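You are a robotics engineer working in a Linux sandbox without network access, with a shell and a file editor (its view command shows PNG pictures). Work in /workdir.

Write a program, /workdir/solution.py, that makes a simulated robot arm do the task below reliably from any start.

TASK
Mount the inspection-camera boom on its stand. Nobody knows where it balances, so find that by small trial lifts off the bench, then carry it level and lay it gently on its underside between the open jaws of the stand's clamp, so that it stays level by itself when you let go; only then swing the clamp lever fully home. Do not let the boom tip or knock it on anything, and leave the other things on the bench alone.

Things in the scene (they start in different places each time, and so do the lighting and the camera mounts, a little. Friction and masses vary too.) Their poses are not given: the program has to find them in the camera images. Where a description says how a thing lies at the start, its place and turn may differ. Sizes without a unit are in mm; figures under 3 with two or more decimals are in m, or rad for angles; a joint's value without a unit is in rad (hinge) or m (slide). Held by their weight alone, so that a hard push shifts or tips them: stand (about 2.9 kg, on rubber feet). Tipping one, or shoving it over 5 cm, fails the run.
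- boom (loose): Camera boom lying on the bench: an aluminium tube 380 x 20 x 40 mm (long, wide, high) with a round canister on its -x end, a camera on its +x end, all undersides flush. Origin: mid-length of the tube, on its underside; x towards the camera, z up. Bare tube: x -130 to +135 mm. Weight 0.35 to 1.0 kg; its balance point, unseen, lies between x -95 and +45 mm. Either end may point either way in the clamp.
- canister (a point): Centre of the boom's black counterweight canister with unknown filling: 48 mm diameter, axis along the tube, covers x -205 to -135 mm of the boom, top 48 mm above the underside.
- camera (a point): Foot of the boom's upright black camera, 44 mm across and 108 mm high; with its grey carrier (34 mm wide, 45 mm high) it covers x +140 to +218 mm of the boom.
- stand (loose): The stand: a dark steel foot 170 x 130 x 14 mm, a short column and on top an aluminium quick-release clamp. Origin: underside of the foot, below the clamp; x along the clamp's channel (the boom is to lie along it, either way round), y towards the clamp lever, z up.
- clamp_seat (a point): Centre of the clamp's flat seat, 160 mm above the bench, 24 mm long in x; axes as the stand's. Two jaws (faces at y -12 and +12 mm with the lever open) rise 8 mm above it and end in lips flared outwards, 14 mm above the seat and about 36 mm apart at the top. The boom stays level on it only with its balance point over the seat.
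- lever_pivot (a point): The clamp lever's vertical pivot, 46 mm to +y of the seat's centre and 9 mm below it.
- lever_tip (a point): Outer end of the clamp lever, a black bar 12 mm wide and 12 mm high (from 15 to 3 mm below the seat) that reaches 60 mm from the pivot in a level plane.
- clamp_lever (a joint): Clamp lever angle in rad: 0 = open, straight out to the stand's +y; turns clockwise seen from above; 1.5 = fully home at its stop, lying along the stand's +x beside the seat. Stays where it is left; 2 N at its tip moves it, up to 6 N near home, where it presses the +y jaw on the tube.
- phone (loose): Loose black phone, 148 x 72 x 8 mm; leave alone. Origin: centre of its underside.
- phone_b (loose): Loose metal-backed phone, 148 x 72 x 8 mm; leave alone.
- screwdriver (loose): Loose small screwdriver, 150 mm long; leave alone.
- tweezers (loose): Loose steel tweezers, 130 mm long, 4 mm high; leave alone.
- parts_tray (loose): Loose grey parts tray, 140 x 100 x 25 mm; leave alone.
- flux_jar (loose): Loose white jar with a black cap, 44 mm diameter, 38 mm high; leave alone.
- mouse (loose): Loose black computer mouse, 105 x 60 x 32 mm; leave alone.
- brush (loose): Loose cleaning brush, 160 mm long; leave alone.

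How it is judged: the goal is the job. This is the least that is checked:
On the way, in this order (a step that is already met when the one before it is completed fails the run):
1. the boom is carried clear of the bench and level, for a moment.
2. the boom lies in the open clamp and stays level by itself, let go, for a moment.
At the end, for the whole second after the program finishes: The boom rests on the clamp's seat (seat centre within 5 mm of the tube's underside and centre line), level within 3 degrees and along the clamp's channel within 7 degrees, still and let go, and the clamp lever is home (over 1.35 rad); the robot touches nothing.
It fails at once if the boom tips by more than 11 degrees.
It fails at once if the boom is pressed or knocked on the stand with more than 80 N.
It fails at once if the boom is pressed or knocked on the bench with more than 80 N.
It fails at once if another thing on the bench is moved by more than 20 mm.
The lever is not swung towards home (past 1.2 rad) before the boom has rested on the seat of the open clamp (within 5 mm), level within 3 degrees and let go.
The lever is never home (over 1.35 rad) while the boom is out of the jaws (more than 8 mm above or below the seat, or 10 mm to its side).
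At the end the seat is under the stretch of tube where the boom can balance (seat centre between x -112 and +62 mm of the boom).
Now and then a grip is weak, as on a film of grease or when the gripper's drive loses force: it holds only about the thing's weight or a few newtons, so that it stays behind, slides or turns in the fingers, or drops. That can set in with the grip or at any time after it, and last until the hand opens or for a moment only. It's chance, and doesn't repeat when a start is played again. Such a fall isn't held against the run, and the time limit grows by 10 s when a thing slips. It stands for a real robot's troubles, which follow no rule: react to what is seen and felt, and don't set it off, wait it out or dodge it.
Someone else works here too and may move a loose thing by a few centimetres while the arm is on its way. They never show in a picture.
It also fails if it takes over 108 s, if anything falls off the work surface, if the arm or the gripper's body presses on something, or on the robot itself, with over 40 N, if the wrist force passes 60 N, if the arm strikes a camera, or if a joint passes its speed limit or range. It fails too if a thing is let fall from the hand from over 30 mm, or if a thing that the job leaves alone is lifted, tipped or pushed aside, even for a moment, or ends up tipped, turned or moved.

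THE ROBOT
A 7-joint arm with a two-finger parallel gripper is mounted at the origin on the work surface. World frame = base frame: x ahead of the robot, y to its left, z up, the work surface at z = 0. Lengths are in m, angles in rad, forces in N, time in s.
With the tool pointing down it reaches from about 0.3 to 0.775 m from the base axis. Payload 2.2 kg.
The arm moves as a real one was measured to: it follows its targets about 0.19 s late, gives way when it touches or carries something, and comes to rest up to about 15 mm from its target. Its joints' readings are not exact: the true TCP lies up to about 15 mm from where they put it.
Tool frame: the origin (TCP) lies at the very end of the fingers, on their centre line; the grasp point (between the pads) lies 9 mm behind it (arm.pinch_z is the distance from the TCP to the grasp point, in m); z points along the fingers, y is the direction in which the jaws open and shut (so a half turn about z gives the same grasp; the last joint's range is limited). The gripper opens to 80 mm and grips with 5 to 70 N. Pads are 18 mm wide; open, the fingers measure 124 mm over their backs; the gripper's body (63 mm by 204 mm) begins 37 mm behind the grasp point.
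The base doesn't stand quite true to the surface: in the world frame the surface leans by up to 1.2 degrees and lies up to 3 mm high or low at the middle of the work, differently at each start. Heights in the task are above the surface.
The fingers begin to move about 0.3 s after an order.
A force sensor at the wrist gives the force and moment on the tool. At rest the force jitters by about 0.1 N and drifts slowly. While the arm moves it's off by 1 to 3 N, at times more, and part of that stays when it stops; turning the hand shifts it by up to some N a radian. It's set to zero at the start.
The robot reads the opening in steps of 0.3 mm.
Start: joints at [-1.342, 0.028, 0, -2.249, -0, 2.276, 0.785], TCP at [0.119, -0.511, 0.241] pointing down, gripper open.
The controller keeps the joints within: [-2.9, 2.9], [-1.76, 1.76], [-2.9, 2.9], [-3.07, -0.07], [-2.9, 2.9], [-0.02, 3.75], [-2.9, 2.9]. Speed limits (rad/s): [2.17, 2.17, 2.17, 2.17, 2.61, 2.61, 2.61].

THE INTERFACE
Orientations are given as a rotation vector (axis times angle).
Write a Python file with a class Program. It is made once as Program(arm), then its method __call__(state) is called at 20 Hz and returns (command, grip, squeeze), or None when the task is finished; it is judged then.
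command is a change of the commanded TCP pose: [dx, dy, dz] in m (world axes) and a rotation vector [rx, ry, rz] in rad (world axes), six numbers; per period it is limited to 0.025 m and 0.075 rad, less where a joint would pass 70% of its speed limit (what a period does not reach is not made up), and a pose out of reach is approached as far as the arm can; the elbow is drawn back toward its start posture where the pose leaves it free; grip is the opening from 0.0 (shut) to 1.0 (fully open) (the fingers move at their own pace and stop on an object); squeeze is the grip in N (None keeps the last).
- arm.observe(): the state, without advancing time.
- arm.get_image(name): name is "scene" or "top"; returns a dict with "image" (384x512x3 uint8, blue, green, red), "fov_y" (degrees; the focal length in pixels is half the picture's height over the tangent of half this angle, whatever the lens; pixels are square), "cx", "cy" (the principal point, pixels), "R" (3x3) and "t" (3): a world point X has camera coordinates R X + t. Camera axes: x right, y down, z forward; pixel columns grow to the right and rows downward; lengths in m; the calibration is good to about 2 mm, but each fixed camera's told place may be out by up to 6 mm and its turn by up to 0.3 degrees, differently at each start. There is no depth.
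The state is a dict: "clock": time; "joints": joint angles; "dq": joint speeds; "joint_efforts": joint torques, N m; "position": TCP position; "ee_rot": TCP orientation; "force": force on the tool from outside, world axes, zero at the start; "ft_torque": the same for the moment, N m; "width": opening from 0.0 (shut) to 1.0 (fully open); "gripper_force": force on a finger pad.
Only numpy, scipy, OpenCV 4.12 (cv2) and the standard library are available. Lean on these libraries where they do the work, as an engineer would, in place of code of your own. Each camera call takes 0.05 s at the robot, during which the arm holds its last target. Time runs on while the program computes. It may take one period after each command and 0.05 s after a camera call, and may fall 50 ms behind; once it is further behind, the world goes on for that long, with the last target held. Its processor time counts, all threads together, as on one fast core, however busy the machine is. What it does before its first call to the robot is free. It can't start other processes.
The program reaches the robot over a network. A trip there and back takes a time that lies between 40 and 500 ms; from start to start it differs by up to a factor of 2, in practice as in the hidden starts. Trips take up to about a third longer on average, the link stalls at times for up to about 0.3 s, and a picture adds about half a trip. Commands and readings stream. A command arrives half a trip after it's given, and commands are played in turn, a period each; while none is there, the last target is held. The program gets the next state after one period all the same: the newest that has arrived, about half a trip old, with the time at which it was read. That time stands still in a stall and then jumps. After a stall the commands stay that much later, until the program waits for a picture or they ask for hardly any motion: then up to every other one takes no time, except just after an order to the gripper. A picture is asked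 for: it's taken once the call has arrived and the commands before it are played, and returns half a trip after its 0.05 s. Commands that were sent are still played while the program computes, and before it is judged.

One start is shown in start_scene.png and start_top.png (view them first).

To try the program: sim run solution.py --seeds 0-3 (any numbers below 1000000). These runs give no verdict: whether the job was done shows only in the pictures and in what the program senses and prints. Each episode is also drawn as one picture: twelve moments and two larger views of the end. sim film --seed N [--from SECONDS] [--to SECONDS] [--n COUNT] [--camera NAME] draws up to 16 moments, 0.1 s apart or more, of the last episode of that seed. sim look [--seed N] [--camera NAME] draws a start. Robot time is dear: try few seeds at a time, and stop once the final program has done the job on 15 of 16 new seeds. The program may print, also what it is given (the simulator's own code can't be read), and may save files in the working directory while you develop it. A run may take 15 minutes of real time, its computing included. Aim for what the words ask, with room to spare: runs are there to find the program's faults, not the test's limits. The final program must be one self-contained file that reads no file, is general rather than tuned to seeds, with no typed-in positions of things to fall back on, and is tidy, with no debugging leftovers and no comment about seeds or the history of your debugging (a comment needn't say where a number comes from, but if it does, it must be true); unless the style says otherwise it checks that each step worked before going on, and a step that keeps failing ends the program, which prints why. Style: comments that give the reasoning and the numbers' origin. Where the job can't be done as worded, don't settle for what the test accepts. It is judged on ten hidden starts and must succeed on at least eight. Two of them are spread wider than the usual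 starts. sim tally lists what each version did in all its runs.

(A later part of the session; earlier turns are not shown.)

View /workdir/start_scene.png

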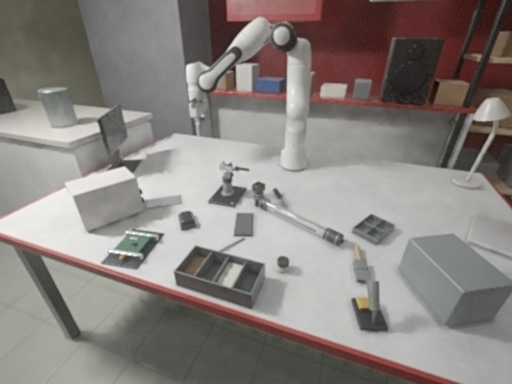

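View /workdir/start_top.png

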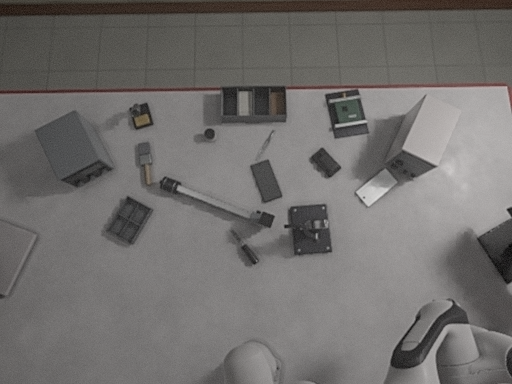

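```bash
cd /workdir; export OMP_NUM_THREADS=1 OPENBLAS_NUM_THREADS=1; cat probe.py; cat t6.py; cat det0.py | head -30; cat vis.py; ls data | wc -l
```

```bash
cd /workdir; cat head.py; cat ctl.py
```

```text
import numpy as np, cv2, pickle, time, os
class Program:
    def __init__(s, arm):
        s.arm=arm; s.n=0
    def __call__(s, st):
        d={'st':st}
        for c in ('top','scene'):
            d[c]=[s.arm.get_image(c)]
        print(s.arm.observe()['clock'])
        pickle.dump(d,open('data/q_%d.pkl'%(time.time()*1e3%1e9),'wb'))
        return None
from solution import *
from det0 import load
np.set_printoptions(precision=2,suppress=True,linewidth=200)
for d in load():
    V=[View(n,d[n][0],d['st']) for n in('top','scene')]; w=World(); s=[w.find(V,'stand'),w.find(V,'boom')]
    f=w.frames(d['st']['joints']); B=np.linalg.inv(f['boom'])
    pts=np.vstack([apply(B@f['lever'],np.linspace((0,0,0),(0,.06,0),5)),apply(B@f['stand'],[(0,0,0),(0,-.025,0),(-.045,0,0),(.02,0,0)])])[:,:2]
    dist=lambda lo,hi:np.linalg.norm(np.maximum(np.maximum(np.array(lo)-pts,pts-hi),0),axis=1).min()*1e3
    print(np.array(s),w.x[STAND],w.x[LEVER],w.x[SLOTS['boom']],'hand %.0f mid %.0f boom %.0f'%(dist((-.127,-.102),(.077,.102)),dist((-.057,-.102),(.007,.102)),dist((-.208,-.024),(.218,.024))))
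import pickle,glob,numpy as np,cv2,time
from geo import *
def load():
    return [pickle.load(open(f,'rb')) for f in sorted(glob.glob('data/p*'))+sorted(glob.glob('data/q*'))]
CELL=.005
GX,GY=np.meshgrid(np.arange(.1,.95,CELL),np.arange(-.7,.7,CELL),indexing='ij')
def dark(c):
    g=c['image'].astype('float32').mean(2)
    s=cv2.resize(g,None,fx=.25,fy=.25,interpolation=cv2.INTER_AREA).astype('uint8')
    bg=cv2.resize(cv2.medianBlur(s,27),g.shape[::-1]).astype('float32')
    return np.clip((.85-g/np.maximum(bg,1))/.35,0,1)
def layer(c,D,z):
    u=proj(c,np.dstack([GX,GY,np.full_like(GX,z)])).astype('float32')
    return cv2.remap(D,u[...,0],u[...,1],cv2.INTER_LINEAR)
def patch(yaw,cx,cy,lx,ly,ring):
    n=int((np.hypot(cx,cy)+np.hypot(lx,ly)/2+ring)/CELL)+2
    a,b=np.mgrid[-n:n+1,-n:n+1]*CELL
    x=a*np.cos(yaw)+b*np.sin(yaw)-cx;y=-a*np.sin(yaw)+b*np.cos(yaw)-cy
    d=np.maximum(abs(x)-lx/2,abs(y)-ly/2)
    i=(d<0)&(d>-.025);o=(d>.003)&(d<ring)
    return (i/i.sum()-o/o.sum()).astype('float32')
def search(c,D,parts):
    Ls=[layer(c,D,p[0]) for p in parts]; best=np.full(GX.shape,-9.); by=0*best
    for yaw in np.radians(np.arange(-180,180,4)):
        s=[cv2.filter2D(L,-1,patch(yaw,*p[2:]))*p[1] for L,p in zip(Ls,parts)]
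        s=sum(s); k=s>best; best[k]=s[k]; by[k]=yaw
    pk=(best==cv2.dilate(best,np.ones((7,7)))); i=np.argsort(-best[pk])[:4]
    return np.c_[GX[pk],GY[pk],by[pk],best[pk]][i]
if __name__=='__main__':
  np.set_printoptions(precision=3,suppress=True,linewidth=200)
import cv2
import numpy as np
from scipy.spatial import ConvexHull
from scipy.spatial.transform import Rotation

cv2.setNumThreads(1)        # all threads' time counts, and the pictures are small

# ---------------------------------------------------------------- geometry


def pose(xyz=(0, 0, 0), rotvec=(0, 0, 0)):
    T = np.eye(4)
    T[:3, :3] = cv2.Rodrigues(np.array(rotvec, float))[0]
    T[:3, 3] = xyz
    return T


def apply(T, X):
    return np.asarray(X) @ T[:3, :3].T + T[:3, 3]


def rotvec(T):
    return Rotation.from_matrix(T[:3, :3]).as_rotvec()


def heading(T):
    return np.arctan2(T[1, 0], T[0, 0])


def wrap(angle):
    return (angle + np.pi) % (2 * np.pi) - np.pi


# The Franka arm's modified Denavit-Hartenberg table (a, d, alpha). With TOOL it reproduces the
# TCP pose that the robot reports.
DH = [(0, .333, 0), (0, 0, -np.pi / 2), (0, .316, np.pi / 2), (.0825, 0, np.pi / 2),
      (-.0825, .384, -np.pi / 2), (0, 0, np.pi / 2), (.088, 0, np.pi / 2)]
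TOOL = pose((0, 0, .2192), (0, 0, -np.pi / 4))


def links(joints):
    """Frames of the seven links and then of the tool."""
    T, frames = np.eye(4), []
    for (a, d, alpha), q in zip(DH, joints):
        c, s, ca, sa = np.cos(q), np.sin(q), np.cos(alpha), np.sin(alpha)
        T = T @ np.array([[c, -s, 0, a], [s * ca, c * ca, -sa, -d * sa],
                          [s * sa, c * sa, ca, d * ca], [0, 0, 0, 1]])
        frames.append(T)
    return frames + [T @ TOOL]


# ---------------------------------------------------------------- models

DARK, BRIGHT, PLAIN = 1, -1, 0


class Part:
    """A convex piece of a thing, corners in mm in the named frame. Its outline is looked for if
    it is reliably DARK or BRIGHT against its surroundings; a PLAIN part only hides others."""

    def __init__(self, frame, tone, corners, cameras=("top", "scene")):
        self.frame, self.tone, self.cameras = frame, tone, cameras
        self.corners = np.array(corners, float) / 1000
        self.planes = np.unique(ConvexHull(self.corners).equations.round(7), axis=0)


def box(xs, ys, zs):
    return [(x, y, z) for x in xs for y in ys for z in zs]


def rod(start, end, radius, sides=16):
    start, end = np.array(start, float), np.array(end, float)
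    across = np.linalg.svd([end - start])[2][1:]
    turn = np.arange(sides) * 2 * np.pi / sides
    ring = radius * np.c_[np.cos(turn), np.sin(turn)] @ across
    return np.r_[start + ring, end + ring]


# Sizes are the task's where it gives them, the others were measured in camera pictures.
BOOM_PARTS = [
    Part("boom", DARK, rod((-195, 0, 24), (-135, 0, 24), 24)),              # canister
    Part("boom", DARK, box((177, 217), (-20, 20), (70, 108))),              # camera body
    Part("boom", DARK, rod((196, 0, 0), (196, 0, 40), 17), ("scene",)),     # lens
    # The slots along the tube, as wide as they look through the blur.
    Part("boom", DARK, box((-100, 100), (-10.5, -10), (12.5, 27.5)), ("scene",)),
    Part("boom", DARK, box((-100, 100), (10, 10.5), (12.5, 27.5)), ("scene",)),
    Part("boom", PLAIN, box((-135, 140), (-10, 10), (0, 40))),              # tube
    Part("boom", DARK, box((140, 180), (-17, 17), (0, 45))),                # carrier
    Part("boom", DARK, rod((160, 17, 25), (160, 33, 25), 8), ()),           # its knob
    Part("boom", DARK, rod((196, 0, 40), (196, 0, 66), 19), ()),            # lens rings
    Part("boom", DARK, rod((-208, 0, 24), (-195, 0, 24), 7), ()),           # canister's stud
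]
STAND_PARTS = [
    Part("stand", DARK, box((-85, 85), (-65, 65), (1, 14))),                # foot
    *[Part("stand", BRIGHT, rod((x, y, 14), (x, y, 16), 4.5, 8), ("top",))  # its bolts
      for x in (-70, 70) for y in (-50, 50)],
    Part("stand", PLAIN, rod((0, 0, 14), (0, 0, 135), 19)),                 # column
    Part("stand", DARK, rod((0, 0, 80), (0, 0, 96), 23), ("scene",)),       # its collar
    Part("stand", PLAIN, box((-14, 14), (-28, 36), (130, 168))),            # clamp
    Part("stand", DARK, rod((0, 46, 143), (0, 46, 157), 10), ("scene",)),           # lever's hub
]
LEVER_PARTS = [Part("lever", DARK, box((-5.5, 5.5), (0, 59), (-5.5, 5.5)))]
# The dark cap on top of the wrist is fixed to link 6, in line with the last joint: a slanted
# ellipse, fitted to logged pictures. The top camera sees it when the arm hides the hand.
CAP_PARTS = [Part("cap", DARK, rod((0, 0, -.2), (0, 0, .2), 1, 32) * (35.2, 33.85, 1), ("top",))]
CAP = pose((.087, .0747, 0), (-np.pi / 2, 0, 0)) @ pose(rotvec=(0, .235, 0))
TIP_PARTS = [Part("left", DARK, box((-9, 9), (0, 11), (-20, -2)), ("scene",)),
             Part("right", DARK, box((-9, 9), (-11, 0), (-20, -2)), ("scene",))]
HAND_PARTS = [Part("tool", PLAIN, box((-34, 34), (-105, 105), (-120, -44))),
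              Part("left", DARK, box((-10, 10), (4, 24), (-46, -20)), ()),
              Part("right", DARK, box((-10, 10), (-24, -4), (-46, -20)), ())]
ALL_PARTS = BOOM_PARTS + STAND_PARTS + LEVER_PARTS + TIP_PARTS + HAND_PARTS


def arm_capsules(joints):
    """Generous (end, end, radius) envelopes of the arm, to know what it hides."""
    f = links(joints)
    forearm = apply(f[4], [(0, 0, -.26), (0, .085, -.1), (0, .085, 0), (0, 0, 0)])
    wrist = apply(f[6], [(0, 0, -.04), (0, 0, .1)])
    return [(f[1][:3, 3], f[2][:3, 3], .09), (f[3][:3, 3], forearm[0], .085),
            (forearm[0], forearm[1], .06), (forearm[1], forearm[2], .055),
            (forearm[2], forearm[3], .062), (forearm[3], f[6][:3, 3], .06),
            (wrist[0], wrist[1], .056)]


# ---------------------------------------------------------------- pictures


# Blur lets light eat into dark things, by about this many pixels (measured on the stand's foot).
BLOOM = {"top": .15, "scene": .5}


class View:
    """One picture, with the state of the arm when it was taken."""

    def __init__(self, name, shot, state):
        self.name, self.joints, self.gap = name, state["joints"], state["width"] * .08
        self.grey = shot["image"].astype(np.float32).mean(2)
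        self.focal = self.grey.shape[0] / 2 / np.tan(np.radians(shot["fov_y"]) / 2)
        self.centre = np.array([shot["cx"], shot["cy"]])
        self.mount = np.eye(4)
        self.mount[:3, :3], self.mount[:3, 3] = shot["R"], shot["t"]
        # Everything is measured against the bench's local brightness, as the lighting varies.
        small = cv2.resize(self.grey, None, fx=.25, fy=.25, interpolation=cv2.INTER_AREA)
        bench = cv2.resize(cv2.medianBlur(small.astype(np.uint8), 27), self.grey.shape[::-1])
        self.shade = self.grey / np.maximum(bench, 30)
        smooth = cv2.GaussianBlur(self.shade, (0, 0), .5)
        self.slope = np.dstack([cv2.Scharr(smooth, -1, 1, 0), cv2.Scharr(smooth, -1, 0, 1)]) / 32

    def pixels(self, in_camera):
        return in_camera[..., :2] / in_camera[..., 2:] * self.focal + self.centre

    def rise(self, pixels, normals):
        """Brightness slope along normals (n, 2) at pixels (n, m, 2)."""
        slope = cv2.remap(self.slope, pixels.astype(np.float32), None,
                          cv2.INTER_CUBIC if pixels.shape[1] < 100 else cv2.INTER_LINEAR)
        return (slope @ normals[:, :, None].astype(np.float32))[..., 0]


def crosses(planes, starts, end):
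    """Which of the segments from starts to end pass through a convex body."""
    a, b = starts @ planes[:, :3].T + planes[:, 3], planes[:, :3] @ end + planes[:, 3]
    t = a / (a - b + 1e-12)
    enter, leave = np.where(a > 0, t, 0).max(1), np.where(b > 0, t, 1).min(1)
    return (enter < leave) & ~((a > 0) & (b > 0)).any(1)


class Outline:
    """Points about 1.5 pixels apart on the visible silhouette of some parts in one view, each
    with the picture direction in which the brightness should rise."""

    def __init__(self, view, frames, parts, others=ALL_PARTS):
        self.view = view
        hulls = {}
        for part in set(parts) | set(others):
            flat = view.pixels(apply(frames[part.frame], part.corners)).astype(np.float32)
            order = cv2.convexHull(flat, returnPoints=False)[:, 0]
            hulls[part] = order, flat[order]
        points, normals, owners = [np.zeros((0, 3))], [np.zeros((0, 2))], []
        for part in parts:
            if part.tone == PLAIN or view.name not in part.cameras:
                continue
            order, flat = hulls[part]
            sides = np.roll(flat, -1, 0) - flat
            length = np.linalg.norm(sides, axis=1) + 1e-9
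            ends = np.cumsum(length)
            along = np.arange(.75, ends[-1], 1.5)
            i = np.searchsorted(ends, along)
            left = ((ends[i] - along) / length[i])[:, None]
            X = part.corners[order[i]] * left + part.corners[np.roll(order, -1)[i]] * (1 - left)
            outward = sides[i, ::-1] * (1, -1) / length[i, None]
            seen = self.visible(part, X, outward, frames, others, hulls)
            points.append(X[seen])
            normals.append(outward[seen] * part.tone)
            owners += [part] * seen.sum()
        self.points, self.normals, self.owners = np.vstack(points), np.vstack(normals), owners
        self.frame = np.array([part.frame for part in owners])

    def visible(self, part, X, outward, frames, others, hulls):
        view = self.view
        in_camera = apply(frames[part.frame], X)
        at = view.pixels(in_camera)
        seen = ((at > 4) & (at < np.array(view.grey.shape[::-1]) - 5)).all(1)
        beside = at + 1.5 * outward
        for other in others:
            flat = hulls[other][1]
            if other is part or (flat.min(0) > at.max(0) + 2).any() \
                    or (flat.max(0) < at.min(0) - 2).any():
                continue
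            back = np.linalg.inv(frames[other.frame])
            seen &= ~crosses(other.planes, apply(back, in_camera * .999), back[:3, 3])
            if other.tone == part.tone and np.ptp(other.corners, axis=0).min() > .002:
                # Dark before dark shows no edge.
                sides = np.roll(flat, -1, 0) - flat
                offset = beside[:, None] - flat
                seen &= (offset[..., 0] * sides[:, 1] > offset[..., 1] * sides[:, 0]).any(1)
        if part.frame != "cap":
            reach = np.linalg.norm(in_camera, axis=1)
            rays = in_camera / reach[:, None]
            for a, b, radius in arm_capsules(view.joints):
                balls = apply(view.mount, np.linspace(a, b, 8))
                depth = np.minimum(rays @ balls.T, reach[:, None])
                seen &= (np.linalg.norm(rays[:, None] * depth[..., None] - balls, axis=2)
                         > radius).all(1)
        return seen

    def pixels(self, frames):
        in_camera = np.empty_like(self.points)
        for name in set(self.frame):
            in_camera[self.frame == name] = apply(frames[name], self.points[self.frame == name])
        return self.view.pixels(in_camera) - BLOOM[self.view.name] * self.normals

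    def support(self, pixels):
        """For candidate places (n, m, 2) of the points: how like the expected edge each is,
        from -1 to 1. A slope of a tenth of the bench's brightness a pixel is a clear edge."""
        return np.tanh(self.view.rise(pixels, self.normals) / .1)

    def edges(self, pixels, window):
        """Distance along each normal to the best edge within the window, and its weight."""
        steps = np.arange(-window - .25, window + .3, .25)
        rise = self.view.rise(pixels[:, None] + steps[:, None] * self.normals[:, None],
                              self.normals)
        before, here, after = rise[:, :-2], rise[:, 1:-1], rise[:, 2:]
        merit = here * ((here > before) & (here >= after)) / (1 + (steps[1:-1] / window) ** 2)
        best = np.arange(len(rise)), merit.argmax(1)
        bend = np.maximum(2 * here[best] - before[best] - after[best], 1e-6)
        distance = steps[1:-1][best[1]] + .125 * np.clip((after[best] - before[best]) / bend, -1, 1)
        return distance, np.clip((merit[best] - .025) / .08, 0, 1)


# ---------------------------------------------------------------- finding things anywhere

CELL = .005
GRID = np.dstack(np.meshgrid(np.arange(.1, .9, CELL), np.arange(-.65, .65, CELL), indexing="ij"))
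IN_REACH = abs(np.linalg.norm(GRID, axis=2) - .54) < .28


def candidates(view, patches, count):
    """Likely (x, y, yaw) on the bench of a thing made of level rectangles, each given as
    (weight, centre, length, width): dark inside and light on all sides if the weight is
    positive, just not dark if it is negative."""
    # Black things have 0.3 to 0.5 of the bench's brightness, shadows 0.65 and more.
    dark = np.clip((.78 - view.shade) / .25, 0, 1).astype(np.float32)
    layers = []
    for _, centre, _, _ in patches:
        at = view.pixels(apply(view.mount, np.dstack([GRID, np.full(GRID.shape[:2], centre[2])])))
        layers.append(cv2.remap(dark, at.astype(np.float32), None, cv2.INTER_LINEAR))
    rows, cols = GRID.shape[:2]
    yaws = np.radians(np.arange(0, 360, 3))
    totals = np.zeros((len(yaws), rows, cols), np.float32)
    for k, yaw in enumerate(yaws[:60]):
        axes = pose(rotvec=(0, 0, yaw))[:2, :2]
        for layer, (weight, centre, length, width) in zip(layers, patches):
            n = int(np.hypot(length, width) / 2 / CELL) + 4
            local = np.dstack(np.mgrid[-n:n + 1, -n:n + 1]) * CELL @ axes
            out = (abs(local) - (length / 2, width / 2)).max(2)
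            inside, ring = (out < 0) & (out > -.025), (out > .003) & (out < .015)
            kernel = inside / inside.sum() - (weight > 0) * ring / ring.sum()
            score = weight * cv2.filter2D(layer, -1, kernel.astype(np.float32))
            # A rectangle looks the same after a half turn; only its offset changes sign.
            for index, sign in ((k, 1), (k + 60, -1)):
                down, right = sign * axes @ centre[:2] / CELL
                totals[index] += cv2.warpAffine(score, np.array([[1, 0, -right], [0, 1, -down]]),
                                                (cols, rows))
    totals[:, ~IN_REACH] = -9
    found = []
    for _ in range(count):
        k, i, j = np.unravel_index(totals.argmax(), totals.shape)
        found.append((*GRID[i, j], yaws[k]))
        totals[abs(wrap(yaws - yaws[k])) < .2, max(i - 6, 0):i + 7, max(j - 6, 0):j + 7] = -9
    return found


BOOM_PATCHES = [(1, (-.17, 0, .024), .07, .048), (1, (.196, 0, .108), .044, .044),
                (-1, (0, 0, .04), .25, .018)]
STAND_PATCHES = [(1, (0, 0, .014), .17, .13)]

# ---------------------------------------------------------------- the estimate

CAMERA = {"top": slice(0, 6), "scene": slice(6, 12)}    # error of the told place and turn
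BENCH = slice(12, 15)                                   # height and lean of the surface
JOINTS = slice(15, 22)                                  # offsets of the joint readings
STAND = slice(22, 25)                                   # x, y, yaw on the bench
LEVER = slice(25, 26)
BOOM = slice(26, 32)                                    # x, y, z, roll, pitch, yaw
SIZE = 32
BOOM_X, BOOM_Y, BOOM_Z, ROLL, PITCH, YAW = range(26, 32)
SLOTS = {"stand": [22, 23, 24], "boom": [BOOM_X, BOOM_Y, YAW]}      # x, y, yaw
SEEN = .35      # least support of an outline that counts as a sighting; true ones get 0.55 and up
# This arm's joints read off by much the same at every start (rad, from a fit over logged
# pictures). That is only the first guess: the offsets are measured afresh in each run.
USUAL_OFFSETS = (-.003, .0065, .010, -.0025, .032, -.0045, -.015)
FLIP = pose(rotvec=(np.pi, 0, 0))                       # the tool frame with z up


class World:
    """An iterated Kalman filter over the calibration errors and the things' poses. Hand, boom and
    stand are all measured in the same pictures, so what matters, their places relative to each
    other, comes out far better than either camera or the joint readings are by themselves.
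    The boom's pose is kept in the bench's frame, or in the hand's while it is held."""

    def __init__(self):
        self.x = np.zeros(SIZE)
        self.x[JOINTS] = USUAL_OFFSETS
        # Standard deviations: for cameras and bench, about half the bounds the task gives.
        spread = np.r_[2 * ([.0035] * 3 + [.003] * 3), .002, .01, .01, [.005] * 7,
                       np.zeros(3), .01, np.zeros(6)]
        self.P = np.diag(spread ** 2)
        self.held = False

    def reset(self, index, value, spread):
        self.x[index] = value
        self.P[index, :] = self.P[:, index] = 0
        index = np.arange(SIZE)[index]
        self.P[index, index] = np.square(spread)

    def loosen(self, index, spread):
        index = np.arange(SIZE)[index]
        self.P[index, index] += np.square(spread)

    def frames(self, joints, gap=0., x=None):
        """All frames in the world."""
        x = self.x if x is None else x
        height, lean_x, lean_y = x[BENCH]
        bench = pose((0, 0, height + .5 * lean_y), (lean_x, lean_y, 0))  # pivots 0.5 m ahead
        arm = links(joints + x[JOINTS])
        stand = bench @ pose((*x[STAND][:2], 0), (0, 0, x[STAND][2]))
        boom = x[BOOM]
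        boom = pose(boom[:3], (0, 0, boom[5])) @ pose(rotvec=(*boom[3:5], 0))
        return {"bench": bench, "stand": stand, "tool": arm[7], "cap": arm[5] @ CAP,
                "lever": stand @ pose((0, .046, .151), (0, 0, -x[LEVER][0])),
                "boom": (arm[7] @ FLIP if self.held else bench) @ boom,
                "left": arm[7] @ pose((0, gap / 2, 0)), "right": arm[7] @ pose((0, -gap / 2, 0))}

    def seen_from(self, view, x=None):
        """All frames in a camera's."""
        x = self.x if x is None else x
        error = x[CAMERA[view.name]]
        camera = pose(error[:3], error[3:]) @ view.mount
        return {name: camera @ T for name, T in self.frames(view.joints, view.gap, x).items()}

    @staticmethod
    def slopes(function, x):
        value = function(x)
        changes = [function(x + step) - value for step in np.eye(SIZE) * 1e-6]
        return value, np.array(changes).T / 1e-6

    def tell(self, residual, spread):
        """Take in a measurement: residual(x) should be zero."""
        value, H = self.slopes(lambda x: np.atleast_1d(residual(x)), self.x)
        gain = self.P @ H.T @ np.linalg.inv(H @ self.P @ H.T + np.eye(len(value)) * spread ** 2)
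        self.x = self.x - gain @ value
        self.P = self.P - gain @ H @ self.P

    def hand_over(self, held, joints):
        """Express the boom's pose in the hand's frame (held) or in the bench's."""
        def rebased(x):
            frames = self.frames(joints, x=x)
            T = np.linalg.inv(frames["tool"] @ FLIP if held else frames["bench"]) @ frames["boom"]
            tilt = rotvec(pose(rotvec=(0, 0, -heading(T))) @ T)[:2]
            # In the hand the yaw is near 0 or a half turn, so it must not wrap at either.
            return np.r_[x[:BOOM.start], T[:3, 3], tilt, wrap(heading(T) - 1) + 1]

        self.x, J = self.slopes(rebased, self.x)
        self.P, self.held = J @ self.P @ J.T, held
        if held:
            # The pads centre the tube and square it up.
            self.reset([BOOM_Y, ROLL, YAW], (0, 0, np.pi * round(self.x[YAW] / np.pi)),
                       (3e-4, .003, .002))
        else:
            self.reset([BOOM_Z, ROLL, PITCH], 0, 0)
            self.loosen(SLOTS["boom"], (.001, .001, .01))

    def fit(self, views, parts, others=ALL_PARTS, reach=4, least=.3):
        """Bring the parts' outlines onto the pictures' edges. Returns their mean support there;
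        a fit with less than the least support is not taken in."""
        outlines = [Outline(view, self.seen_from(view), parts, others) for view in views]
        outlines = [o for o in outlines if len(o.points) >= 8]
        if not outlines:
            return 0.

        def pixels(x):
            return [o.pixels(self.seen_from(o.view, x)) for o in outlines]

        normals = np.vstack([o.normals for o in outlines])
        _, H = self.slopes(lambda x: (np.vstack(pixels(x)) * normals).sum(1), self.x)
        # Errors common to a whole outline (glare, shadow, the model) do not average out:
        # each picture gets a free shift of 0.15 pixels.
        which = np.repeat(np.arange(len(outlines)), [len(o.points) for o in outlines])
        H = np.hstack([H] + [normals * (which == i)[:, None] for i in range(len(outlines))])
        P = np.diag(np.full(H.shape[1], .15 ** 2))
        P[:SIZE, :SIZE] = self.P
        x = self.x
        # The window narrows as the fit closes in. Single edge points scatter by 0.4 pixels, but
        # neighbours share their errors, so each is counted as good to 0.7.
        for step, window in enumerate((2.5, 2, 1.5, 1.5, 1.25)):
            at = pixels(x)
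            moved = (np.vstack(at) * normals).sum(1)
            if step == 0:
                # First slide each outline as a whole to where it matches best.
                shifts = np.mgrid[-reach:reach + .1:.5, -reach:reach + .1:.5].reshape(2, -1).T
                at = [u + shifts[(o.support(u[:, None] + shifts).mean(0)
                                  - .003 * (shifts ** 2).sum(1)).argmax()]
                      for o, u in zip(outlines, at)]
            distance, weight = np.hstack([o.edges(u, window) for o, u in zip(outlines, at)])
            weight /= (1 + (distance / (.6 * window)) ** 2) ** 2
            miss = (np.vstack(at) * normals).sum(1) + distance - moved + H[:, :SIZE] @ (x - self.x)
            weighted = H.T * weight / .7 ** 2
            posterior = np.linalg.solve(np.eye(len(P)) + P @ weighted @ H, P)
            x = self.x + (posterior @ weighted @ miss)[:SIZE]
        support = np.vstack([o.support(u[:, None]) for o, u in zip(outlines, pixels(x))]).mean()
        if support >= least:
            self.x, self.P = x, (posterior + posterior.T)[:SIZE, :SIZE] / 2
        return support

    def scan(self, views, slots, spans, parts, others=ALL_PARTS):
        """Try a thing at all places within spans of its estimate, for three of its coordinates:
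        two lengths and an angle. Returns the mean support at the best place, and that place."""
        outlines = [Outline(view, self.seen_from(view), parts, others) for view in views]
        outlines = [o for o in outlines if len(o.points)]
        count = sum(len(o.points) for o in outlines)
        best = 0., self.x[slots]
        if count < 15:
            return best
        steps = [np.arange(-(span // step), span // step + 1) * step
                 for span, step in zip(spans, (.003, .003, .02))]
        moves = np.dstack(np.meshgrid(*steps[:2])).reshape(-1, 2)
        for turn in steps[2]:
            x, support = self.x + turn * np.eye(SIZE)[slots[2]], 0
            for o in outlines:
                at, *nudged = [o.pixels(self.seen_from(o.view, x + nudge))
                               for nudge in (0, *1e-3 * np.eye(SIZE)[slots[:2]])]
                shifts = moves @ np.stack(nudged - at, 1) / 1e-3
                support += o.support(at[:, None] + shifts).sum(0) / count
            if support.max() > best[0]:
                best = support.max(), x[slots] + np.r_[moves[support.argmax()], 0]
        return best

    def track(self, views, slots, spans, parts, others=ALL_PARTS):
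        """Fit a known thing, first searching within spans in case it has been moved. Returns the
        support of its outline."""
        here = self.scan(views, slots, (.004, .004, .021), parts, others)[0]
        if here < .7:
            there, place = self.scan(views, slots, spans, parts, others)
            if there > max(here + .08, SEEN):
                self.reset(slots, place, (.006, .006, .03))
            elif here < .3:
                return here
        return self.fit(views, parts, others, reach=2)

    def match(self, view, parts, others=ALL_PARTS):
        """How well the parts' outline matches the picture, give or take a pixel."""
        frames = self.seen_from(view)
        outline = Outline(view, frames, parts, others)
        if len(outline.points) < 6:
            return 0.
        shifts = np.mgrid[-1:1.1:.5, -1:1.1:.5].reshape(2, -1).T
        return outline.support(outline.pixels(frames)[:, None] + shifts).mean(0).max()

    def swing(self, views, angles, others=ALL_PARTS):
        """The best match of the lever among some angles: (score, angle)."""
        kept, scores = self.x[LEVER][0], []
        for self.x[LEVER] in angles:
            scores.append(sum(self.match(view, LEVER_PARTS, others) for view in views))
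        self.x[LEVER] = kept
        return max(zip(scores, angles))

    def find(self, views, thing):
        """Search the whole bench for a thing. Returns the support of its outline."""
        parts, others, patches, count = {
            "boom": (BOOM_PARTS, BOOM_PARTS + HAND_PARTS, BOOM_PATCHES, 16),
            "stand": (STAND_PARTS, STAND_PARTS + LEVER_PARTS, STAND_PATCHES, 8)}[thing]
        slots, tried = SLOTS[thing], []
        for self.x[slots] in candidates(views[0], patches, count):
            top, self.x[slots] = self.scan(views[:1], slots, (.01, .01, .061), parts, others)
            # The two cameras may disagree by a centimetre or so until the first fit.
            side = self.scan(views[1:], slots, (.016, .016, 0), parts, others)[0]
            tried.append((top + .6 * side, *self.x[slots]))
        self.reset(slots, max(tried)[1:], (.02, .02, .1))
        support = self.fit(views, parts, others)
        if thing == "stand":
            # The foot is symmetric: the lever, open but for a little, tells the way round.
            scores = []
            for _ in range(2):
                self.x[slots[2]] += np.pi
                scores.append(self.swing(views, np.arange(0, .5, .08), others))
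            self.x[slots[2]] = wrap(self.x[slots[2]] + np.pi * (scores[0] > scores[1]))
            self.reset(LEVER, max(scores)[1], .1)
            self.fit(views, others, others, reach=1)
        return support
21
```

```text
"""Mount the camera boom on its stand.

1. Find boom and stand by fitting models of their outlines to both cameras' pictures.
2. Measure the hand in the same pictures and by a touch on the tube: neither the cameras nor the
   joint readings are good enough by themselves for jaws with 8 mm of lead-in.
3. Lift the boom a little, read from the wrist's moment where it balances, grip it there, repeat.
4. Carry it over, line it up by sight and lower it by feel, balance point over the seat.
5. Let go, see that it stays level, and push the lever round to its stop.
"""
from collections import deque
from contextlib import contextmanager



# ---------------------------------------------------------------- moving

PERIOD = .05
LAG = 11            # periods from a command to its reading: 0.19 s for the arm plus a network trip
UP = np.array([0, 0, 1.])
# Which directions of the pose are held on the aim.
ALL, NONE, BUT_HEIGHT = np.eye(6), np.zeros((6, 6)), np.diag([1, 1, 0, 1, 1, 1.])
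# A spring model of the arm, fitted to logged moves: stiffness at the tool (N/m, N m/rad) and in
# the joints (N m/rad), and about 80% of the joints' friction (N m); less for joints 1, 3 and 5,
# which keep turning by themselves while the elbow is drawn back.
TOOL_STIFFNESS = np.diag([340.] * 3 + [6.] * 3)
JOINT_STIFFNESS = np.diag([40, 30, 50, 25, 35, 25, 10.])
FRICTION = np.array([.35, .68, .3, .72, .3, .58, .23])
REVERSAL = .002     # rad that a joint's target must go for its friction to count as reversed
GAIN = .9           # of the integrator, 1/s; much more would swing with a lag of half a second


class Trouble(Exception):
    """A step did not work."""


class Lost(Trouble):
    """The boom is not where it should be, and has to be looked for afresh."""


def difference(a, b):
    """The move, in world axes, that takes pose b to pose a."""
    return np.r_[a[:3, 3] - b[:3, 3], cv2.Rodrigues(a[:3, :3] @ b[:3, :3].T)[0][:, 0]]


def moved(T, move):
    result = pose(rotvec=move[3:]) @ T
    result[:3, 3] = T[:3, 3] + move[:3]
    return result


def shifted(T, offset):
    return pose(offset) @ T


def sweep(start, goal, part):
    """Points on the way from start to goal, along an arc about the base to keep away from it."""
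    a, b = complex(*start[:2]), complex(*goal[:2])
    flat = (abs(a) + part * (abs(b) - abs(a))) * np.exp(1j * (np.angle(a) + part * np.angle(b / a)))
    return np.c_[flat.real, flat.imag, start[2] + part * (goal[2] - start[2])]


def last_joint(position, yaw):
    """About where the last joint is with the tool pointing down at this heading."""
    return np.pi / 4 + np.arctan2(position[1], position[0]) - yaw


class Hand:
    """Moves the tool in the World's frame. The arm is soft (about 0.7 N/mm) and its joints stick,
    so each command carries an allowance for friction and load, and a slow integrator trims what
    is left. All motions are generators that yield one command a period."""

    def __init__(self, world, state):
        self.world, self.state, self.fresh = world, state, True
        self.opening, self.squeeze = 1., 20.
        self.recent = deque([state] * 4, 8)
        self.trail = deque([self.tool], 2 * LAG)    # the latest aims
        self.trim, self.allowance = np.zeros(6), np.zeros(6)
        self.sense = np.zeros(7)                    # which way each joint last went, -1 to 1
        self.load = 0.                              # weight carried, N
        self.watch = None                           # called after every period

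    @property
    def aim(self):
        return self.trail[-1]

    @property
    def tool(self):
        return links(self.state["joints"] + self.world.x[JOINTS])[7]

    @property
    def gap(self):
        return self.state["width"] * .08

    def frames(self):
        return self.world.frames(self.state["joints"])

    def wrench(self, count=8):
        return np.mean([np.r_[s["force"], s["ft_torque"]] for s in list(self.recent)[-count:]], 0)

    def read(self, state):
        self.fresh = state["clock"] > self.state["clock"]
        self.state = state
        if self.fresh:
            self.recent.append(state)

    def rename(self, move):
        """Shift the aim without moving the arm: its place is only described anew."""
        self.trail = deque([moved(T, move) for T in self.trail], 2 * LAG)

    def stay(self):
        """Take the place the arm has come to as the aim."""
        self.trail, self.trim = deque([self.tool], 2 * LAG), np.zeros(6)

    def allow(self, move):
        """The change in how far the command must lead the arm against friction and load."""
        f = links(self.state["joints"])
        axes, origins = np.array(f[:7])[:, :3, 2], np.array(f[:7])[:, :3, 3]
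        J = np.c_[np.cross(axes, f[7][:3, 3] - origins), axes].T
        self.sense = np.clip(self.sense + np.linalg.lstsq(J, move)[0] / REVERSAL, -1, 1)
        lead = J @ np.linalg.solve(J.T @ TOOL_STIFFNESS @ J + JOINT_STIFFNESS,
                                   FRICTION * self.sense + J[2] * self.load)
        most = np.array([.002] * 3 + [.008] * 3)
        change = (lead - self.allowance) / max(1, *abs(lead - self.allowance) / most)
        self.allowance += change
        return change

    def step(self, move=np.zeros(6), hold=ALL):
        """One period: advance the aim, and trim the directions that are held."""
        trim = np.zeros(6)
        recent = difference(self.aim, self.trail[0])
        # Only when slow is the lagged aim a fair guess at what the arm should be reading now.
        way = np.linalg.norm(recent[:3])
        if self.fresh and way < .05 and np.linalg.norm(recent[3:]) < .1:
            error = difference(self.trail[-min(LAG, len(self.trail))], self.tool)
            if way > .004:
                # Along the path an error is mostly the lag's, which is not known that well.
                error[:3] -= recent[:3] * (error[:3] @ recent[:3]) / way ** 2
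            error = hold @ error
            most = np.repeat((.03, .08), 3)
            trim = np.clip(self.trim + GAIN * error * PERIOD, -most, most) - self.trim
            self.trim += trim
        self.trail.append(moved(self.aim, move))
        yield move + trim + self.allow(move + trim)
        if self.watch:
            self.watch()

    def wait(self, seconds, hold=NONE):
        for _ in range(round(seconds / PERIOD)):
            yield from self.step(hold=hold)

    def travel(self, goal, speed=.35, turn=None, hold=ALL):
        """A smooth move. turn gives the change of heading if the way round matters."""
        start = self.aim
        if turn is None:
            turn = wrap(heading(goal) - heading(start))
        rest = difference(goal, moved(start, np.r_[0, 0, 0, turn * UP]))
        legs = np.diff(sweep(start[:3, 3], goal[:3, 3], np.linspace(0, 1, 6)), axis=0)
        length, angle = np.linalg.norm(legs, axis=1).sum(), abs(turn) + np.linalg.norm(rest[3:])
        # A half cosine peaks at 1.57 times its mean speed: 1.1 rad/s is well inside the
        # 1.5 rad/s that a command may ask. The roots bound the acceleration of short moves.
        seconds = max(1.57 * length / speed, 1.57 * angle / 1.1, np.sqrt(length * 2.5 / speed),
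                      np.sqrt(2 * angle), .2)
        parts = (1 - np.cos(np.linspace(0, np.pi, int(seconds / PERIOD) + 2)[1:])) / 2
        for part, position in zip(parts, sweep(start[:3, 3], goal[:3, 3], parts)):
            aim = pose(rotvec=part * rest[3:]) @ pose(rotvec=part * turn * UP) @ start
            aim[:3, 3] = position
            yield from self.step(difference(aim, self.aim), hold)

    def still(self):
        change = difference(*(links(self.recent[i]["joints"])[7] for i in (-1, -4)))
        return self.fresh and np.linalg.norm(change[:3]) < .0008 \
            and np.linalg.norm(change[3:]) < .005

    def rest(self):
        """Wait for the last commands to be played and the arm to stop."""
        yield from self.wait(LAG * PERIOD)
        for _ in range(20):
            if self.still():
                break
            yield from self.step(hold=NONE)

    def settle(self, within=.002, turned=.015, seconds=3.):
        """Wait until the arm is still and on its aim; False if it does not get there."""
        yield from self.wait(LAG * PERIOD, ALL)
        for _ in range(round(seconds / PERIOD)):
            if (abs(difference(self.aim, self.tool)) < np.repeat((within, turned), 3)).all() \
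                    and self.still():
                return True
            yield from self.step()
        return False

    def creep(self, velocity, distance, done, hold):
        """Move steadily until done(); False if the distance ran out first."""
        move = np.r_[velocity * PERIOD, 0, 0, 0]
        while not done():
            if distance < 0:
                return False
            # No blind motion while the link stalls.
            distance -= np.linalg.norm(move) * self.fresh
            yield from self.step(move * self.fresh, hold)
        return True

    def fingers(self, gap, squeeze=None):
        self.opening, self.squeeze = gap / .08, squeeze or self.squeeze

    def await_fingers(self, done):
        for _ in range(60):
            if done():
                return
            yield from self.step(hold=NONE)
        raise Trouble("the fingers are stuck at an opening of %.0f mm" % (1000 * self.gap))


# ---------------------------------------------------------------- the job

SEAT = .160             # above the bench
TUBE_TOP = .040
GRIP_HEIGHT = .021      # fingertips above the boom's underside: 7 mm clear of the clamp's lips
HOVER = .054            # and before they go down around the tube
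STRADDLE = .048         # opening around the 20 mm tube; narrow, to keep off the things beside it
SQUEEZE = 65.           # near the most there is: the pads' twist friction keeps the boom level
TRIAL_LIFT = .013       # should the boom pivot on an end, 100 mm off at least, it tips under 8 deg
# The wrist sensor, from logged trial lifts: its moments are taken about the last joint's origin,
# and change as the tool itself leans (N m per rad).
SENSOR = (0, 0, -.2192)
TOOL_MOMENT = 2.
CARRY = .055            # the boom's height above the seat on its way there
HOME = 1.5              # the lever's angle at its stop
FINGER = np.array([-.010, .007, 0])    # from the pushing corner to the TCP, in stand axes
MOVED = (.07, .07, .3)  # how far a thing that someone has moved is looked for: m, m, rad
SLID = [BOOM_X, BOOM_Z, PITCH]      # the coordinates in which the boom can slip in the fingers


class Program:
    def __init__(self, arm):
        self.arm, self.world, self.hand = arm, World(), None
        # Boom x of the balance point. The first guess is off the middle of its range towards the
        # canister: a boom that balances there is a heavy one, and twists the grip most.
        self.balance = -.035
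        self.reading = None         # the last clean trial lift's balance point and its spread
        self.weight = 0.
        self.measured = False       # whether the hand's place has been measured
        self.way_round = 0.         # of the boom in the clamp
        self.half_turn = 0.         # of the hand on the boom
        self.lever_yaw = 0.         # of the hand at the lever
        self.parked = self.eye = None           # the tool's start pose, the scene camera's place
        self.picked_at = None                   # the tool's pose at the last grip,
        self.empty = self.empty_joints = None   # and the wrench and joints just before it
        self.job = self.run()

    def __call__(self, state):
        self.hand = self.hand or Hand(self.world, state)
        self.hand.read(state)
        try:
            return next(self.job), self.hand.opening, self.hand.squeeze
        except StopIteration:
            return None
        except Trouble as trouble:
            self.say("giving up: %s" % trouble)
            return None

    def say(self, text):
        print("%5.1f s  %s" % (self.hand.state["clock"], text))

    def run(self):
        self.parked = self.hand.aim
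        self.survey(self.look())
        for _ in range(4):
            try:
                yield from self.approach()
                yield from self.pick_up()
                yield from self.carry()
                yield from self.seat()
                yield from self.let_go()
                break
            except Lost as lost:
                self.say(lost)
                if (yield from self.recover()):
                    break
        else:
            raise Trouble("the boom was lost four times")
        yield from self.close_lever()
        self.say("done")

    # ---- looking

    def look(self):
        views = []
        for name in ("top", "scene"):
            shot = self.arm.get_image(name)
            self.hand.read(self.arm.observe())
            views.append(View(name, shot, self.hand.state))
        return views

    @contextmanager
    def calibrating(self):
        """While the estimate of the tool's place changes, the aim follows it."""
        before = self.hand.tool
        yield
        self.hand.rename(difference(self.hand.tool, before))

    def survey(self, views):
        self.eye = np.linalg.inv(views[1].mount)[:3, 3]
        for thing in ("stand", "boom"):
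            support = self.world.find(views, thing)
            self.say("%s at %s, match %.2f" % (thing, self.world.x[SLOTS[thing]].round(3), support))
            if support < .5:
                raise Trouble("the %s is not to be seen standing on the bench" % thing)

    def update(self, tips=False):
        """Take pictures and bring the hand, the boom and the stand up to date.
        Returns whether the boom and whether the stand was seen."""
        world, views = self.world, self.look()
        with self.calibrating():
            # The joints' offsets need not be quite the same from pose to pose.
            world.loosen(JOINTS, .0007)
            world.fit(views, CAP_PARTS, [], reach=8, least=.6)
            stand = world.track(views, SLOTS["stand"], MOVED, STAND_PARTS + LEVER_PARTS)
            if world.held:
                world.loosen(SLID, (.0005, .001, .02))
                boom = world.track(views, SLID, (.01, .022, .2), BOOM_PARTS)
            else:
                boom = world.track(views, SLOTS["boom"], MOVED, BOOM_PARTS)
            if tips:
                world.fit(views, TIP_PARTS, reach=3, least=.6)
        return boom > SEEN, stand > SEEN

    def see_boom(self, tips=False):
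        if not self.update(tips)[0]:
            raise Lost("the pictures do not show the boom where it should be")

    # ---- picking up

    def grasp_pose(self, height):
        return self.hand.frames()["boom"] \
            @ pose((self.balance, 0, height), self.half_turn * UP) @ FLIP

    def turn_to(self, goal):
        """The change of heading to a goal that keeps the last joint within its range."""
        now, then = (last_joint(T[:3, 3], 0) - wrap(last_joint(T[:3, 3], heading(T)))
                     for T in (self.hand.aim, goal))
< truncated lines 342-474 >
....7)
        if not (yield from hand.creep(-.01 * UP, .025, lambda: self.carried() < 1.5, NONE)):
            raise Trouble("the bench does not take the boom's weight")
        hand.fingers(STRADDLE)
        yield from hand.wait(.45)
        self.world.hand_over(False, hand.state["joints"])
        yield from hand.await_fingers(lambda: hand.gap > STRADDLE - .006)

    def firm(self):
        """A sound grip reads within a few newtons of the squeeze asked for."""
        return self.hand.state["gripper_force"] > .85 * SQUEEZE

    def balanced(self):
        """Judge a trial lift, and move the supposed balance point accordingly. True if the boom
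        hangs level from a firm grip at a balance point that two lifts agree on."""
        weight, x, ends = yield from self.trial_lift()
        frames = self.hand.frames()
        held_at, _, height = (np.linalg.inv(frames["boom"]) @ frames["tool"])[:3, 3]
        # The lightest boom weighs 3.4 N.
        if weight < 2.5 or height > GRIP_HEIGHT + .006 or not self.firm():
            self.say("the grip is weak")
            return False
        if ends.min() < .005 or np.ptp(ends) > .011:
            # The low end may have borne a share of the moment: the balance is further that way.
            self.say("the boom turned in the fingers")
            if self.reading is None:
                self.balance = np.clip(x + .01 * np.sign(ends[0] - ends[1]), -.1, .05)
            return False
        self.say("%.1f N, balance at %.0f mm, held at %.0f" % (weight, 1000 * x, 1000 * held_at))
        # Repeated lifts scatter by about 1.5 mm, and the weight, which scales the offset, by 4%.
        # A slip too small to see can spoil a reading, so one alone is never trusted.
        spread = np.hypot(.0015, .04 * (x - held_at))
        earlier, self.reading = self.reading, (x, spread)
        agreed = earlier is not None and abs(x - earlier[0]) < 2.2 * np.hypot(spread, earlier[1])
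        if agreed:
            x = np.average((x, earlier[0]), weights=(spread ** -2, earlier[1] ** -2))
        self.weight, self.balance = weight, np.clip(x, -.1, .05)
        return agreed and abs(self.balance - held_at) < .005

    def way_out(self):
        """The sideways step that leaves 50 mm between the rising boom and the clamp or lever."""
        frames = self.hand.frames()
        overhang = np.r_[apply(frames["lever"], np.linspace((0, 0, 0), (0, .06, 0), 4)),
                         apply(frames["stand"], [(0, -.03, SEAT), (-.045, 0, SEAT)])]
        points = apply(np.linalg.inv(frames["boom"]), overhang)[:, :2]
        away = np.clip(points, (-.21, 0), (.22, 0)) - points
        distance = np.linalg.norm(away, axis=1)
        step = away[distance.argmin()] / distance.min() * max(.024 + .05 - distance.min(), 0)
        return frames["boom"][:3, :2] @ step

    def watch_boom(self):
        if self.hand.gap < .016:
            raise Lost("the boom has left the hand")

    def pick_up(self):
        """Trial lifts until the grip is balanced, then up to above the clamp's height."""
        hand = self.hand
        for _ in range(7):
            yield from self.grip()
            if (yield from self.balanced()):
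                hand.watch, aside = self.watch_boom, self.way_out()
                if aside.any():
                    yield from hand.travel(shifted(hand.aim, .02 * UP), .2)
                    yield from hand.travel(shifted(hand.aim, aside + .015 * UP), .2)
                rise = self.mounted(CARRY)[2, 3] - hand.aim[2, 3]
                yield from hand.travel(shifted(hand.aim, rise * UP), .25)
                # After a step aside, the straight way back down would pass too near the lever.
                if self.firm() or aside.any():
                    return
                self.say("the grip has gone weak")
            yield from self.set_down()
            hand.watch = None
        raise Trouble("no firm, balanced grip in seven trial lifts")

    # ---- mounting

    def mounted(self, height):
        """The tool pose that puts the boom's balance point this high above the seat."""
        frames = self.hand.frames()
        boom = frames["stand"] @ pose((0, 0, SEAT + height), self.way_round * UP) \
            @ pose((-self.balance, 0, 0))
        return boom @ np.linalg.inv(frames["boom"]) @ frames["tool"]

    def from_seat(self):
        """Where the boom's underside is below its balance point, from the seat, in stand axes."""
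        frames = self.hand.frames()
        return apply(np.linalg.inv(frames["stand"]) @ frames["boom"], (self.balance, 0, 0)) \
            - SEAT * UP

    def choose_turn(self):
        """Of the two ways round, take the one with less turning, unless the last joint or the room
        between the boom's ends and the robot's base forbids it."""
        frames = self.hand.frames()
        part = np.linspace(0, 1, 12)
        path = sweep(frames["tool"][:3, 3], frames["stand"][:3, 3], part)[:, :2]
        nearest = wrap(2 * (heading(frames["stand"]) - heading(frames["boom"]))) / 2
        joint = self.hand.state["joints"][6] + last_joint(path[-1], 0) - last_joint(path[0], 0)

        def effort(turn):
            yaws = heading(frames["boom"]) + part * turn
            along = np.c_[np.cos(yaws), np.sin(yaws)]
            room = min(np.linalg.norm(path + (end - self.balance) * along, axis=1).min()
                       for end in (-.21, .22))
            return abs(turn) + 100 * max(.18 - room, 0) + 100 * max(abs(joint - turn) - 2.7, 0)

        turn = min(nearest + np.pi * np.arange(-1, 2), key=effort)
        self.way_round = np.pi * round((heading(frames["boom"]) + turn
                                        - heading(frames["stand"])) / np.pi)
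        return turn

    def carry(self):
        turn = self.choose_turn()
        yield from self.hand.travel(self.mounted(CARRY), .3, turn)
        yield from self.hand.rest()

    def line_up(self):
        """Hover 12 mm over the lips, until fresh pictures agree that the boom is in line. Should
        it have slid or turned in the fingers, the hand makes up for that."""
        hand = self.hand
        for _ in range(5):
            seen = all(self.update())
            self.watch_boom()
            if not seen:
                yield from hand.wait(.3)
                continue
            error = difference(self.mounted(.026), hand.tool)
            if np.linalg.norm(error[:2]) > .015:
                yield from hand.travel(self.mounted(max(self.from_seat()[2], .04)), .15)
            yield from hand.travel(self.mounted(.026), .1)
            # What is left within these bounds, the integrator takes out on the way down.
            if np.linalg.norm(error[:3]) < .005 and np.linalg.norm(error[3:]) < .035:
                return
            yield from hand.settle()
        raise Trouble("the pictures do not show the boom in line with the clamp")

    def seat(self):
        """Lower the boom between the jaws until the seat bears it."""
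        hand = self.hand
        for _ in range(3):
            yield from self.line_up()
            hanging, axes = hand.wrench(), hand.frames()["stand"][:3, :3]
            for _ in range(120):
                push = (hand.wrench(2) - hanging)[:3] @ axes
                if push[2] > (1.5 if self.from_seat()[2] < .005 else self.weight + 2):
                    break
                # Where a flared lip pushes the tube sideways, go with it.
                touching = np.linalg.norm(push) > 1.2
                velocity = axes @ (0, np.clip(.003 * push[1], -.006, .006) * touching, -.013)
                yield from hand.step(np.r_[velocity * PERIOD, 0, 0, 0] * hand.fresh,
                                     NONE if touching else BUT_HEIGHT)
            # Hand the weight over to the seat, so that nothing jumps when the fingers open.
            hand.load = 0
            yield from hand.travel(shifted(hand.aim, ((hand.tool - hand.aim)[2, 3] - .001) * UP),
                                   .05, hold=NONE)
            yield from hand.wait(.6)
            load = hand.wrench(4) - hanging
            if self.from_seat()[2] > .006:
                # Perhaps it only hangs lower in the fingers than was thought.
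                self.world.loosen([BOOM_Z], .005)
                self.update()
            # On the lips the tube would be 8 mm up or more; the seat reaches 12 mm either way.
            along, _, height = self.from_seat()
            if height < .006 and abs(along) < .006 and load[2] > .4 * self.weight:
                return
            self.say("the boom did not reach the seat")
            hand.load = self.weight
            yield from hand.travel(self.mounted(.03), .08, hold=NONE)
            yield from hand.settle()
        raise Trouble("the boom does not go into the clamp")

    def let_go(self):
        hand, world = self.hand, self.world
        hand.watch = None
        hand.fingers(STRADDLE)
        yield from hand.wait(.3)
        world.hand_over(False, hand.state["joints"])
        yield from hand.await_fingers(lambda: hand.gap > STRADDLE - .006)
        # High enough for the hand to turn over the boom's camera.
        yield from hand.travel(shifted(hand.aim, .085 * UP), .25)
        yield from hand.rest()
        if not self.is_mounted(self.look()):
            raise Lost("the boom did not stay level on the seat")

    def is_mounted(self, views):
        """Whether the pictures show the boom lying level in the clamp."""
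        world = self.world

        def suppose_mounted():
            x, y, yaw = world.x[STAND] + (0, 0, self.way_round)
            world.reset(BOOM, (x - self.balance * np.cos(yaw), y - self.balance * np.sin(yaw), SEAT,
                               0, 0, yaw), (.004, .004, .002, 0, .02, .03))

        with self.calibrating():
            suppose_mounted()       # so that the edges of the stand that it hides are left out
            world.track(views, SLOTS["stand"], MOVED, STAND_PARTS)
            suppose_mounted()
            support = world.track(views, SLID, (0, .02, .2), BOOM_PARTS)
        pitch, place = world.x[PITCH], self.from_seat()
        self.say("boom seen at %s mm from the seat, %.1f deg off level, match %.2f"
                 % ((1000 * place).round(1), np.degrees(pitch), support))
        return support > SEEN and abs(pitch) < np.radians(3) and abs(place[1:]).max() < .007

    def recover(self):
        """Clear the cameras' view and find the boom again. True if it lies in the clamp."""
        hand, world = self.hand, self.world
        near_seat = np.linalg.norm(self.from_seat()) < .07
        hand.watch = None
        if world.held and hand.gap > .016:
            yield from self.set_down()
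        hand.load, world.held = 0, False
        hand.fingers(STRADDLE)
        yield from hand.travel(shifted(hand.aim, max(.27 - hand.aim[2, 3], .02) * UP))
        if near_seat:
            yield from hand.rest()
            if self.is_mounted(self.look()):
                return True
        goal = shifted(self.parked, .06 * UP)
        yield from hand.travel(goal, .5, self.turn_to(goal))
        yield from hand.rest()
        world.reset(BOOM, 0, 0)
        with self.calibrating():
            self.survey(self.look())
        return False

    # ---- the lever

    def pusher(self, angle, height=0.):
        """The tool pose in which the shut fingers' leading corner is on the lever's back, 52 mm
        from the pivot. Beyond home the path goes straight on, as the soft arm lags behind it."""
        stand = self.hand.frames()["stand"]
        corner = apply(pose((0, .046, 0), -min(angle, HOME) * UP),
                       (.052 * max(angle - HOME, 0) - .006, .052, 0))
        # The hand's long side lies along the boom. Near home it leans 11 degrees away, which keeps
        # its body 15 mm off the canister and above the carrier's knob. Where the open lever is at
        # the edge of the arm's reach (0.775 m), it starts by leaning the other way.
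        inwards = np.interp(np.linalg.norm(apply(stand, (0, .1, 0))), (.72, .79), (0, .3))
        lean = np.interp(angle, (0, 1.3), (inwards, -.2))
        return stand @ pose(corner + FINGER + (.143 + height) * UP, (lean, 0, 0)) \
            @ pose(rotvec=self.lever_yaw * UP) @ FLIP

    def pushed_to(self):
        """The lever angle that the fingers' place stands for."""
        frames = self.hand.frames()
        x, y, _ = (np.linalg.inv(frames["stand"]) @ frames["tool"])[:3, 3] - FINGER - (0, .046, 0)
        return np.arctan2(x, y) + np.arcsin(.006 / np.hypot(x, y))

    def push_lever(self):
        """One stroke. Returns the angle at which the lever stopped the fingers, or None."""
        hand = self.hand
        angle = self.world.x[LEVER][0] - .3
        goal = self.pusher(angle, .1)
        yield from hand.travel(goal, turn=self.turn_to(goal))
        yield from hand.travel(self.pusher(angle), .2)
        yield from hand.settle(.003, .03)
        free, axes = hand.wrench(), hand.frames()["stand"][:3, :3]
        passed, stopped = deque([angle], 7), None
        while angle < 2.2 and stopped is None:
            angle += PERIOD * (.5 if angle < 1.4 else .13) * hand.fresh
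            yield from hand.step(difference(self.pusher(angle), hand.aim))
            at = self.pushed_to()
            force = (hand.wrench(2) - free)[:3] @ axes @ (-np.cos(at), np.sin(at), 0)
            if hand.fresh:
                passed.append(at)
            # The stop shows as force without advance. The lag adds some 1.5 N, which takes the
            # push past the 7 N the lever may need here; from about 10 N the stand would lean.
            if force > 8.5 or force > 6 and abs(at - passed[0]) < .012:
                stopped = at
        back = axes @ (-np.cos(min(at, HOME)), np.sin(min(at, HOME)), 0)
        yield from hand.travel(shifted(hand.aim, .035 * back), hold=NONE)
        yield from hand.travel(shifted(hand.aim, axes @ (-.03, 0, .08)))
        yield from hand.rest()
        return stopped

    def close_lever(self):
        hand, world = self.hand, self.world
        hand.fingers(0, 40)
        stand = hand.frames()["stand"]
        self.lever_yaw = min((np.pi / 2, -np.pi / 2), key=lambda side: abs(
            wrap(last_joint(stand[:3, 3], heading(stand) + side))))
        for _ in range(3):
            stopped = yield from self.push_lever()
            views = self.look()
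            if not self.is_mounted(views):
                raise Trouble("the boom no longer lies level in the clamp")
            if stopped is not None and abs(stopped - HOME) < .13:
                self.say("the lever is at its stop, %.2f rad by the fingers' place" % stopped)
                return
            self.say("the lever did not go home")
            # Starting too early only costs time, so allow for a poor sighting.
            world.x[LEVER] = max(world.swing(views, np.arange(0, 1.5, .05))[1] - .3, 0)
        raise Trouble("the lever does not go home")
```

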